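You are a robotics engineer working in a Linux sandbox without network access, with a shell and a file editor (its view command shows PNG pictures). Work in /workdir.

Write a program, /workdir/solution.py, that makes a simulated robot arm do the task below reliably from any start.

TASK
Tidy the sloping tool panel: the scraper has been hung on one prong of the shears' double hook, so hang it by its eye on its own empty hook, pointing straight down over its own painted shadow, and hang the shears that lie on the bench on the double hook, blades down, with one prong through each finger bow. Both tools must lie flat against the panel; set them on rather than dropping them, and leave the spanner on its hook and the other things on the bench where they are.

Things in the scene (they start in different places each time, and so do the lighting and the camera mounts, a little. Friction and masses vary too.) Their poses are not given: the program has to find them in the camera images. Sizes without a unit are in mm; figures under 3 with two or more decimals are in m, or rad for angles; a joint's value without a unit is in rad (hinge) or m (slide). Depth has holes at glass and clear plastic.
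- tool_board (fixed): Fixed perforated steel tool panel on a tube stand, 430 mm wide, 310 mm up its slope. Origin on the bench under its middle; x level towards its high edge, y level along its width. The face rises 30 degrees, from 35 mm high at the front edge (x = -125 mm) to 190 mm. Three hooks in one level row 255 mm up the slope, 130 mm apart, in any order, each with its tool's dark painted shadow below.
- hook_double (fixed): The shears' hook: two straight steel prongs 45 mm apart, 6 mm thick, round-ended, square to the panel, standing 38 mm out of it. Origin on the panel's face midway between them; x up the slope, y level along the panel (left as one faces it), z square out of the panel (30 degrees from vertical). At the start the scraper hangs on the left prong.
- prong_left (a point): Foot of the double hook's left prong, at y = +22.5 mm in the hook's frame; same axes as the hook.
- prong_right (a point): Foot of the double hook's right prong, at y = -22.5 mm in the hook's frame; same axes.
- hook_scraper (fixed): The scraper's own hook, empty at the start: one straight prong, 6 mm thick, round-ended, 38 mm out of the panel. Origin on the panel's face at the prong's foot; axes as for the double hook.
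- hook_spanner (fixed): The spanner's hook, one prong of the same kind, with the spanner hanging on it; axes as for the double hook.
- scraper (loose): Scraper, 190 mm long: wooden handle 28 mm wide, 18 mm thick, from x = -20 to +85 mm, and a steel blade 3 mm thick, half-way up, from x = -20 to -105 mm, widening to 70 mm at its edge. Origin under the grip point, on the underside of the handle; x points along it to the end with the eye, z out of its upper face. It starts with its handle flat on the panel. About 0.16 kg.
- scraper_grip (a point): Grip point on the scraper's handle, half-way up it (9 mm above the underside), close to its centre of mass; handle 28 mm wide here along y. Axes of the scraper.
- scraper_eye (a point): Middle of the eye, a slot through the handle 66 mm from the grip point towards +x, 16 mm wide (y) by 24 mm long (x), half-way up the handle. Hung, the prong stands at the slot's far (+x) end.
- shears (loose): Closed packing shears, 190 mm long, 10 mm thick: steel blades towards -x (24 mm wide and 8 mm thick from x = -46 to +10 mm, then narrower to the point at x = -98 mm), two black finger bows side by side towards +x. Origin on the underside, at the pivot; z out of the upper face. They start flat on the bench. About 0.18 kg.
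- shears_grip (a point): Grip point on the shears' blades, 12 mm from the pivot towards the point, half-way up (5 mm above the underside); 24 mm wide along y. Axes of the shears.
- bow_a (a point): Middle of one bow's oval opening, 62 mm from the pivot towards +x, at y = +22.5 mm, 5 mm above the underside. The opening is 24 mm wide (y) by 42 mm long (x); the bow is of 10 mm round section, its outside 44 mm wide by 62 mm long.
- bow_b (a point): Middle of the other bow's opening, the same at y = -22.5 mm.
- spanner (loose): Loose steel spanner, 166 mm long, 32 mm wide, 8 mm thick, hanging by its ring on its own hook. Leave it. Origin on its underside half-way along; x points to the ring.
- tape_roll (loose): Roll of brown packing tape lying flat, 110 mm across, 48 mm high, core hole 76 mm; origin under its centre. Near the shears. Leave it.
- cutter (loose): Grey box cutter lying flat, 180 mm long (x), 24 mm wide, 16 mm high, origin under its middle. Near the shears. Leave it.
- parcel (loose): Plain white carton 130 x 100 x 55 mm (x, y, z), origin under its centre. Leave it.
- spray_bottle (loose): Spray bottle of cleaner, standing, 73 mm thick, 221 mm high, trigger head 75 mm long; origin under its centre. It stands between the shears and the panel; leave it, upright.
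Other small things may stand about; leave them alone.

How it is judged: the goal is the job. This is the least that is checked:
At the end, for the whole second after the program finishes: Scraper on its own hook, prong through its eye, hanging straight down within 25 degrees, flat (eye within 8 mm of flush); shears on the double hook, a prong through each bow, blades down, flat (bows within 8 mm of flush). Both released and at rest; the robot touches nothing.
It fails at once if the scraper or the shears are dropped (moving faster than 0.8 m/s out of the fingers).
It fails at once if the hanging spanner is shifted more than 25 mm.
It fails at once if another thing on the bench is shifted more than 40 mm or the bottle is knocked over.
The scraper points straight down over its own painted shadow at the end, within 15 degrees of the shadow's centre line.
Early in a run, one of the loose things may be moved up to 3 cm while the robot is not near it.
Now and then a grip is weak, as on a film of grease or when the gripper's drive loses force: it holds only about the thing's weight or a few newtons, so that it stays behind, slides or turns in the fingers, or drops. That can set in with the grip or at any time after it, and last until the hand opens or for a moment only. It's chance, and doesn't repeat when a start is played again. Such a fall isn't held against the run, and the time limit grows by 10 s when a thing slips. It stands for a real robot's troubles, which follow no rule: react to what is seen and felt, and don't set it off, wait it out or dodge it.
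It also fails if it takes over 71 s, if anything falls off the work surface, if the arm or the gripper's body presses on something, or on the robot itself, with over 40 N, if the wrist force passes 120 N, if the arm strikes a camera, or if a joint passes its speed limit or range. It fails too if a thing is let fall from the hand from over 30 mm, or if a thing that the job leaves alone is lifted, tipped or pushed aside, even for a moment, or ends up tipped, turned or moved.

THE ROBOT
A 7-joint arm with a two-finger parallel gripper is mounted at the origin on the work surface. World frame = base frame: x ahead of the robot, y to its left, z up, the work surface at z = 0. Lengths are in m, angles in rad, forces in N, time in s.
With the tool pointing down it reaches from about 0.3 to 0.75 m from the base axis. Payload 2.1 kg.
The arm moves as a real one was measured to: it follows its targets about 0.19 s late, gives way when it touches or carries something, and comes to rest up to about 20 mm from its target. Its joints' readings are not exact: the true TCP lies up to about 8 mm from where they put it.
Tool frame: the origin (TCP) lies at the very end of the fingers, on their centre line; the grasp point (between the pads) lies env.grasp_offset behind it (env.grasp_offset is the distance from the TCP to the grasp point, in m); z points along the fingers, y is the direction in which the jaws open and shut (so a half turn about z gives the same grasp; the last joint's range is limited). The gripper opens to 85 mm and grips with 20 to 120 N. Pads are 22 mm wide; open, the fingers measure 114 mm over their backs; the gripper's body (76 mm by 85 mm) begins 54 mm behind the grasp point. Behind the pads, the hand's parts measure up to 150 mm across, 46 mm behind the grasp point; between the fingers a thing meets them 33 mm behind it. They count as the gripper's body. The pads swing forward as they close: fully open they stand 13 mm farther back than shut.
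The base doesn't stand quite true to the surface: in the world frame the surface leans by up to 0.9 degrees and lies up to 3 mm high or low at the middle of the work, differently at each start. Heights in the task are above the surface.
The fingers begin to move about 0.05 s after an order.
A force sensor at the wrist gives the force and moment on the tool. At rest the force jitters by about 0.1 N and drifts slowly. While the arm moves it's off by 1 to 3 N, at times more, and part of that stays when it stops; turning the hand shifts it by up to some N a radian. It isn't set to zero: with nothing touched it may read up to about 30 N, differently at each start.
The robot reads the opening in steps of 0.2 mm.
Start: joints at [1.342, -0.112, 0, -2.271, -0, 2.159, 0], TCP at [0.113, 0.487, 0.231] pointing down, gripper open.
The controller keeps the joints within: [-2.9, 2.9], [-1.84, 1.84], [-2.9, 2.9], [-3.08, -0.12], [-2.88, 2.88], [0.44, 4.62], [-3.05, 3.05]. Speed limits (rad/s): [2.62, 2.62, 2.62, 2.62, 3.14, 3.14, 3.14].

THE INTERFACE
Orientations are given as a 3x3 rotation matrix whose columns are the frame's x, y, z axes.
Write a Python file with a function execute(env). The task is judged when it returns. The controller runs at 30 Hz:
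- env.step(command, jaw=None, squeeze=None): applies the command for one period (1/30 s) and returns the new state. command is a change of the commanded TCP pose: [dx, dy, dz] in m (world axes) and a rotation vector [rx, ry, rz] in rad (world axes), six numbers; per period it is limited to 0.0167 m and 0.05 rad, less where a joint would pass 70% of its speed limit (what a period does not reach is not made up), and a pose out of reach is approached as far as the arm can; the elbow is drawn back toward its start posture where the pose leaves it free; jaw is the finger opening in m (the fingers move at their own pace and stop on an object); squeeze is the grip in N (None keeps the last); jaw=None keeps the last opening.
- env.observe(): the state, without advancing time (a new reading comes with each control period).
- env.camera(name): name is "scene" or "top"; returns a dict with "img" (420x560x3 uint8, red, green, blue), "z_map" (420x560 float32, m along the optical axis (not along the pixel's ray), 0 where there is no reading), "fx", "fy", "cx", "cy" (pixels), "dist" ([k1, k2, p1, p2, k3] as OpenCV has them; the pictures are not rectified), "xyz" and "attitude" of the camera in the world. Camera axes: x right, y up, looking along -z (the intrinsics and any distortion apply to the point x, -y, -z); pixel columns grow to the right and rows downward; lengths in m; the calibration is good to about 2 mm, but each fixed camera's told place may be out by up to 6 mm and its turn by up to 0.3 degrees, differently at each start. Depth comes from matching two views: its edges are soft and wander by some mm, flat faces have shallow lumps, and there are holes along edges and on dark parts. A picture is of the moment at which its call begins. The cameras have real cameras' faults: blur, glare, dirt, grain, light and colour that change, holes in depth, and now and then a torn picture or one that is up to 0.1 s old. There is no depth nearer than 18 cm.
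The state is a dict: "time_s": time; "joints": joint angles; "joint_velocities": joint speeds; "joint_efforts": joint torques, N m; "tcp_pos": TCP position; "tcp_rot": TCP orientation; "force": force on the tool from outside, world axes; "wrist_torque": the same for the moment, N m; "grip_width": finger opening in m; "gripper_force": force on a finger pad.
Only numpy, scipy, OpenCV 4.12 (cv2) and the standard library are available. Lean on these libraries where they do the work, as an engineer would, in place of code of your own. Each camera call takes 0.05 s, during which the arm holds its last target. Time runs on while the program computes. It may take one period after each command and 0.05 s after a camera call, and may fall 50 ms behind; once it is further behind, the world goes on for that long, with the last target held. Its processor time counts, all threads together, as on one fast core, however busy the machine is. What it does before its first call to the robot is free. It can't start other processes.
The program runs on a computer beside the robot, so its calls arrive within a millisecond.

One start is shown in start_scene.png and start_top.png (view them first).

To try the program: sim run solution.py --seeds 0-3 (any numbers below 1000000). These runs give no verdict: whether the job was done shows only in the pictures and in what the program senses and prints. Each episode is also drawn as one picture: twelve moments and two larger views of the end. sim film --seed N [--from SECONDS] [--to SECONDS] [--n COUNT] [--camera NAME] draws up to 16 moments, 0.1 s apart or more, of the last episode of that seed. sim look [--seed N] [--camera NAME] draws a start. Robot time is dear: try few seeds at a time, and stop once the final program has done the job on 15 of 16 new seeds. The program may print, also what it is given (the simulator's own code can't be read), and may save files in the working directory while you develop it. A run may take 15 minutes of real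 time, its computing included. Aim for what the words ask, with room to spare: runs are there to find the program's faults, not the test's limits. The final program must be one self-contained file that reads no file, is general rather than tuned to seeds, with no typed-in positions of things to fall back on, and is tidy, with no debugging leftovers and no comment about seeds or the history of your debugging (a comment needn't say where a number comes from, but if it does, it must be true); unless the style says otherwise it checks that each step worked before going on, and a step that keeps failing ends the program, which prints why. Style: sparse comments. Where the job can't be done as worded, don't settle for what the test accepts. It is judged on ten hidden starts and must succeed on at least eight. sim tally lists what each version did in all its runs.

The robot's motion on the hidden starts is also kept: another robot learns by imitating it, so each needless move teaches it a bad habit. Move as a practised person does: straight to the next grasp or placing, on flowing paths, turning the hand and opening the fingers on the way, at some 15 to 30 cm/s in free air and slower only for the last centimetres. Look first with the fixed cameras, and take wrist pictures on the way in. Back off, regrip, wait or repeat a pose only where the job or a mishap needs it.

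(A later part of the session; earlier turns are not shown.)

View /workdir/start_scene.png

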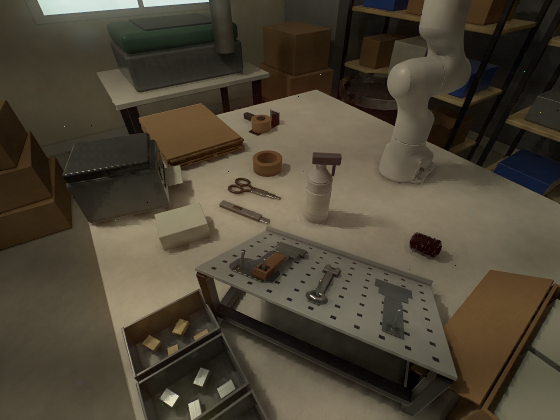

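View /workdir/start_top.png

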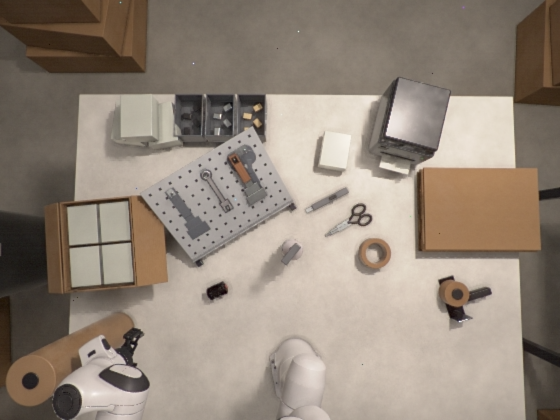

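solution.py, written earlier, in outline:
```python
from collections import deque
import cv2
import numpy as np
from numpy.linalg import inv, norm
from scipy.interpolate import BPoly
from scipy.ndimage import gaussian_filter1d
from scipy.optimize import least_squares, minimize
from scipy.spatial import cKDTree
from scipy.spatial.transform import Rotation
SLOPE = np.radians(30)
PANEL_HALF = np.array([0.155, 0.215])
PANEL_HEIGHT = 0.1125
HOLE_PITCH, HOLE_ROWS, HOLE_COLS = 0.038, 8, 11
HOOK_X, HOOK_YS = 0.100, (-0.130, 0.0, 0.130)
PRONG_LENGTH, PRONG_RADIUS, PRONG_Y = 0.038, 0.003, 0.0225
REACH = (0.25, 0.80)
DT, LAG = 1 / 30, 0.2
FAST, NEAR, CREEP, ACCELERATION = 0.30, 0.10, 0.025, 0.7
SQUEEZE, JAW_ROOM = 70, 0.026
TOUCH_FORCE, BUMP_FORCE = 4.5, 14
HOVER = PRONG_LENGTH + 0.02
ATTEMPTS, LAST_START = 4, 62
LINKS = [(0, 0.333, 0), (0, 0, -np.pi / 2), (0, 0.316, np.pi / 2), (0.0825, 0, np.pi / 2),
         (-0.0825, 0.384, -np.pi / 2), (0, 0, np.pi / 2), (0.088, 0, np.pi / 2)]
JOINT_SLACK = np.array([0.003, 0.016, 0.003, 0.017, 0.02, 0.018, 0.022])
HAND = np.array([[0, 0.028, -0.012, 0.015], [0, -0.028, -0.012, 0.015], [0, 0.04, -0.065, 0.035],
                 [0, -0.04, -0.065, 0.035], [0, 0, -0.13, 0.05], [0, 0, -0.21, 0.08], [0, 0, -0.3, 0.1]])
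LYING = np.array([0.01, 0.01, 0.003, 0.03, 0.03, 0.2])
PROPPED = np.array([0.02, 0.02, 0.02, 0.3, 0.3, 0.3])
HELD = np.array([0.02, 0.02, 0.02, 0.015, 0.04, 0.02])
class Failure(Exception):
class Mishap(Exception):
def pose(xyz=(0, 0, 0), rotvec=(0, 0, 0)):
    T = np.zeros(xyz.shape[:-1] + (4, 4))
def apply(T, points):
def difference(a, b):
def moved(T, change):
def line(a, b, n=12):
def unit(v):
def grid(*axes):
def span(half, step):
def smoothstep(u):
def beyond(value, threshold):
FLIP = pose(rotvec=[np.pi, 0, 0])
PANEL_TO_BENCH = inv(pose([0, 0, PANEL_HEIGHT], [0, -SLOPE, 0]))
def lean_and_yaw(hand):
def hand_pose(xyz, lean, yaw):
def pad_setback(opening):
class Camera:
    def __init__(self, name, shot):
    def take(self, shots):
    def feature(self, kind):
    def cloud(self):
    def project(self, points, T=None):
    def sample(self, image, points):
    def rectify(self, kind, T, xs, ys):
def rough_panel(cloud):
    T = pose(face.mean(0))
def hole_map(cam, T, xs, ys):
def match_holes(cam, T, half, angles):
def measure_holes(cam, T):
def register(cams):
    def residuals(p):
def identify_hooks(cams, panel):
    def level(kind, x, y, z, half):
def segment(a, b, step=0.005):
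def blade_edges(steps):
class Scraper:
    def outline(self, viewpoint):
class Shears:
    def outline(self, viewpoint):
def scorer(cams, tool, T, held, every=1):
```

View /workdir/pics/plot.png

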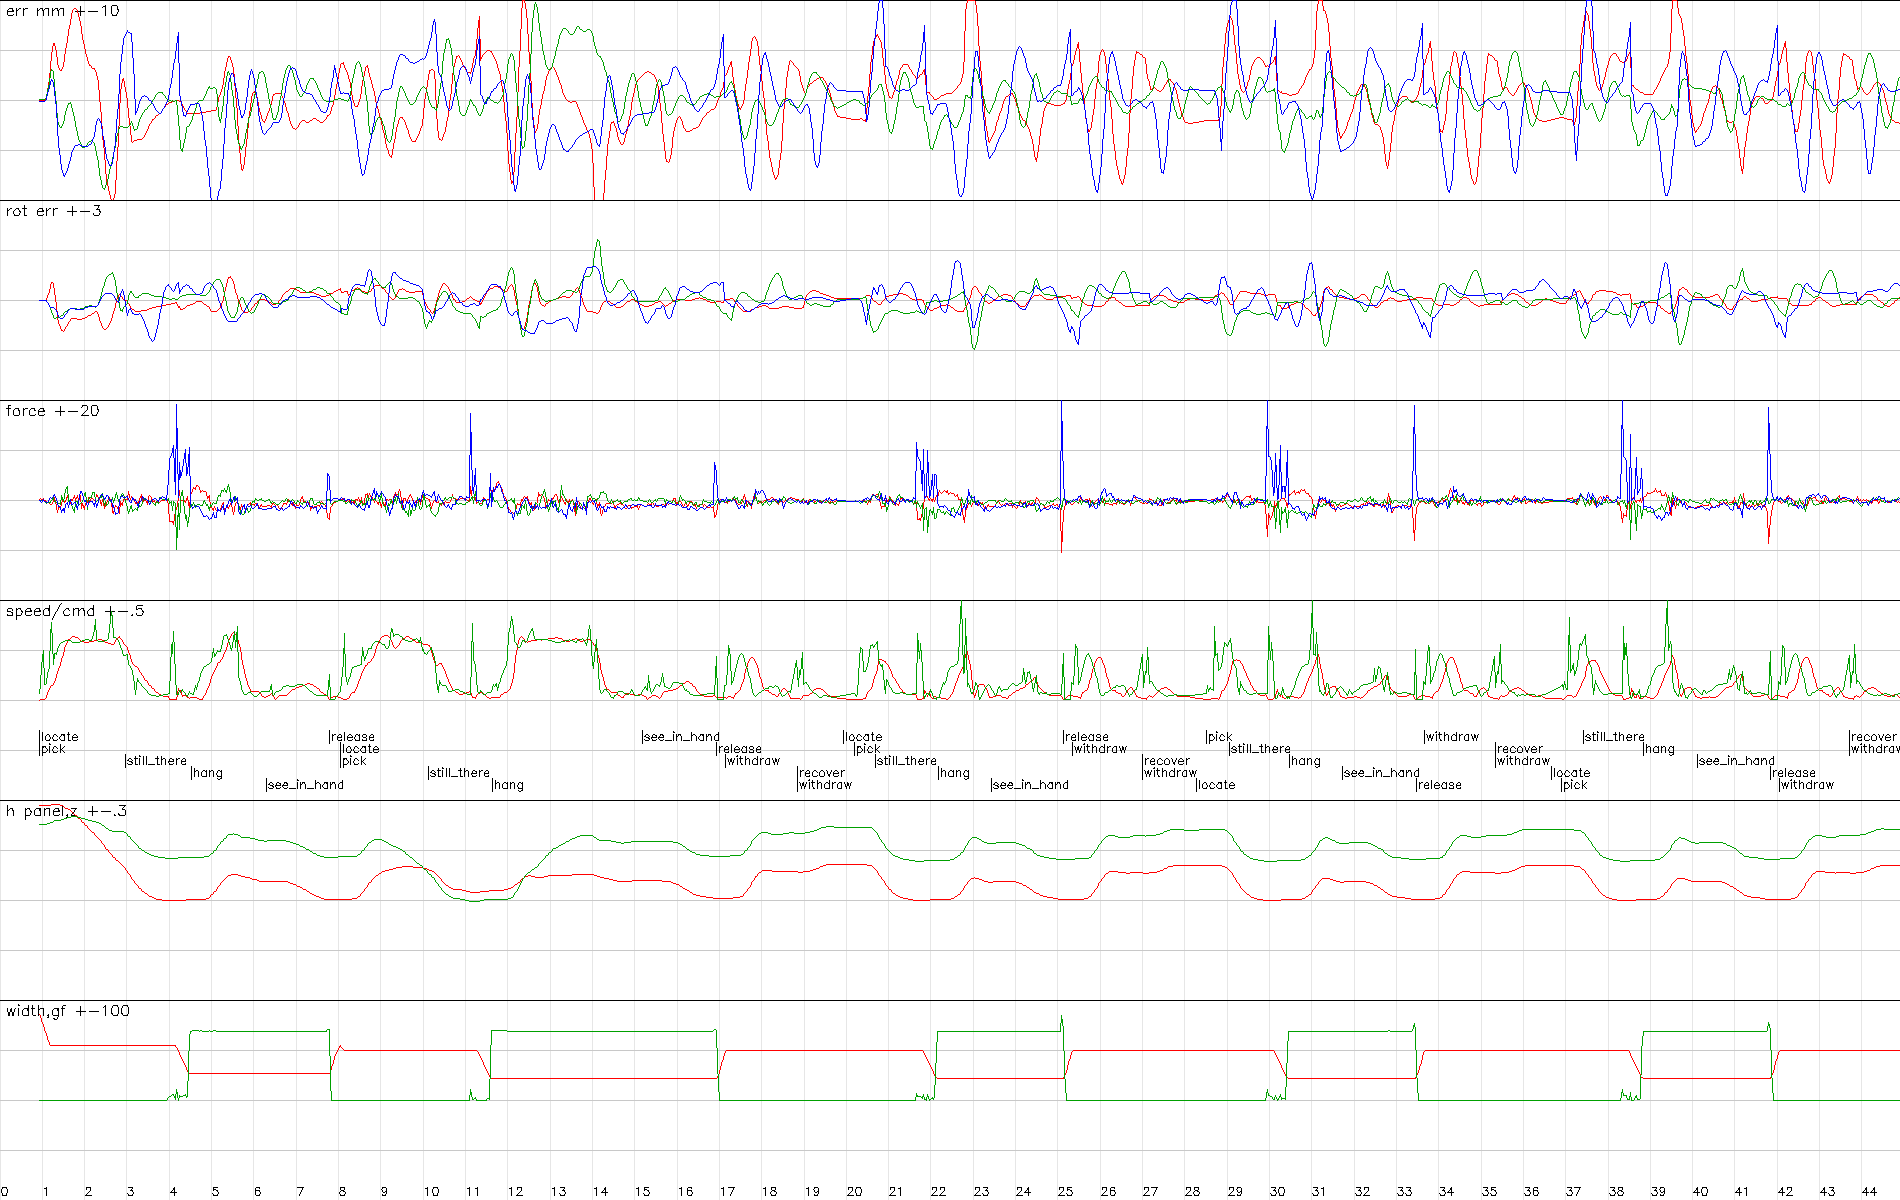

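```bash
cd /workdir; cat > rep.py <<'E'
import sys,pickle,numpy as np,cv2
import solution as S, draw
np.set_printoptions(suppress=True,linewidth=200,precision=2)
TOOLS={'scraper':S.Scraper(),'shears':S.Shears()}
def start(seed):
    R=pickle.load(open(f'data/r{seed}.pkl','rb')); sh=R['shots']
    cams=[S.Camera(n,[s[2] for s in sh[:6] if s[0]==n][0]) for n in('top','scene')]
    for c in cams: c.take([s[2] for s in sh[:6] if s[0]==c.name])
    return R,cams,S.register(cams)
def at(R,cams,n):
    for c in cams: c.take([[s[2] for s in R['shots'][:n] if s[0]==c.name][-1]])
if __name__=='__main__':
  rows=[]
  for seed in sys.argv[2:]:
    R,cams,P=start(seed); o=[]
    for name,n,e,T in R['fits'][:int(sys.argv[1])]:
        at(R,cams,n); o.append(draw.overlay(S,cams,TOOLS[name],T,35,min(6.5,27/int(sys.argv[1]))))
    while len(o)<int(sys.argv[1]): o.append(o[0]*0)
    rows.append(np.hstack(o))
  cv2.imwrite('pics/b.png',np.vstack(rows))
E
python3 rep.py 4 2
```

View /workdir/pics/b.png

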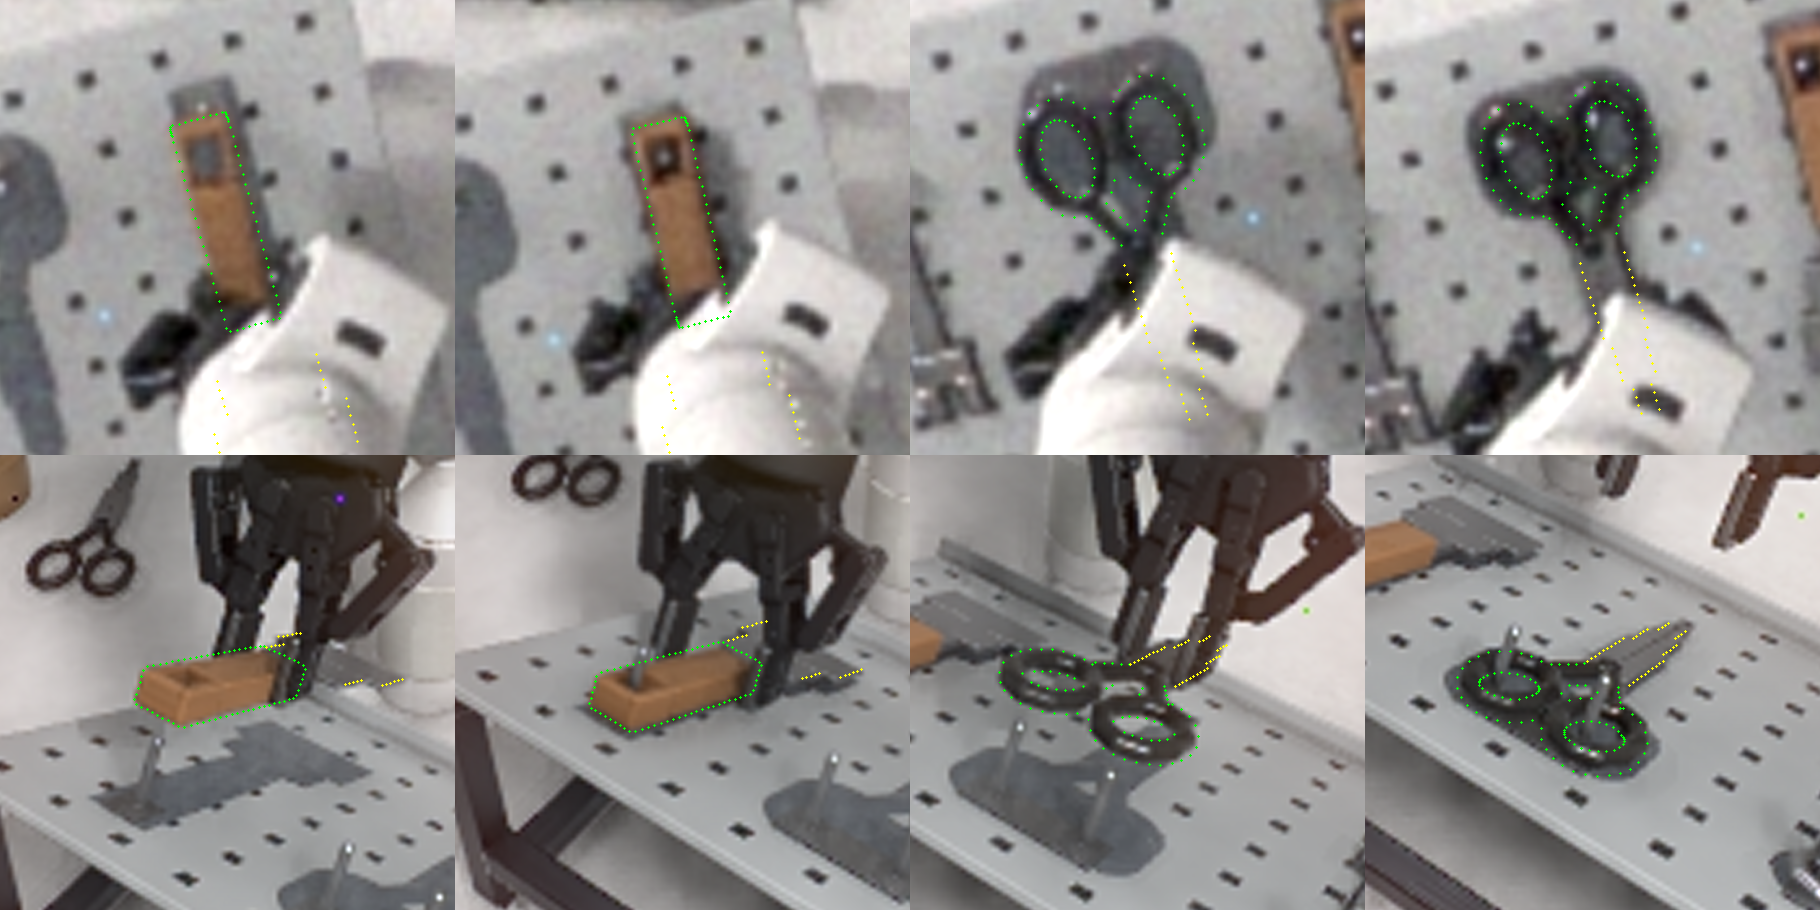

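```bash
cd /workdir; cat > t9.py <<'E'
from rep import *
R,cams,P=start(2); own,dbl=S.identify_hooks(cams,P); tool=TOOLS['shears']
name,n,e,T=R['fits'][3]; at(R,cams,n+2)
N=dbl@S.pose([-.092,0,.005]); o=[]
for X in(None,N,T):
  col=[]
  for cam in cams:
    c=cam.project(S.apply(N,np.array([.07,0,0]))); h=20 if cam.name=='top' else 34; kk=300/h
    M=np.array([[kk,0,-(c[0]-h)*kk],[0,kk,-(c[1]-h)*kk]])
    im=np.uint8(np.clip(cv2.warpAffine(cam.img*cam.balance*330,M,(600,600),flags=cv2.INTER_CUBIC),0,255))[...,::-1].copy()
    if X is not None:
        a,b=tool.outline(S.apply(np.linalg.inv(X),cam.T[:3,3]))
        for p in cam.project(S.apply(X,(a+b)/2)): cv2.circle(im,tuple(np.int32(np.round(M@[*p,1]))),2,(0,255,0),-1)
        for y in tool.prongs:
            for p in cam.project(S.apply(dbl,[[0,y,z] for z in np.linspace(0,.038,8)])): cv2.circle(im,tuple(np.int32(np.round(M@[*p,1]))),2,(0,0,255),-1)
    col.append(im)
  o.append(np.vstack(col))
cv2.imwrite('pics/b.png',np.hstack(o))
E
python3 t9.py
```

View /workdir/pics/b.png

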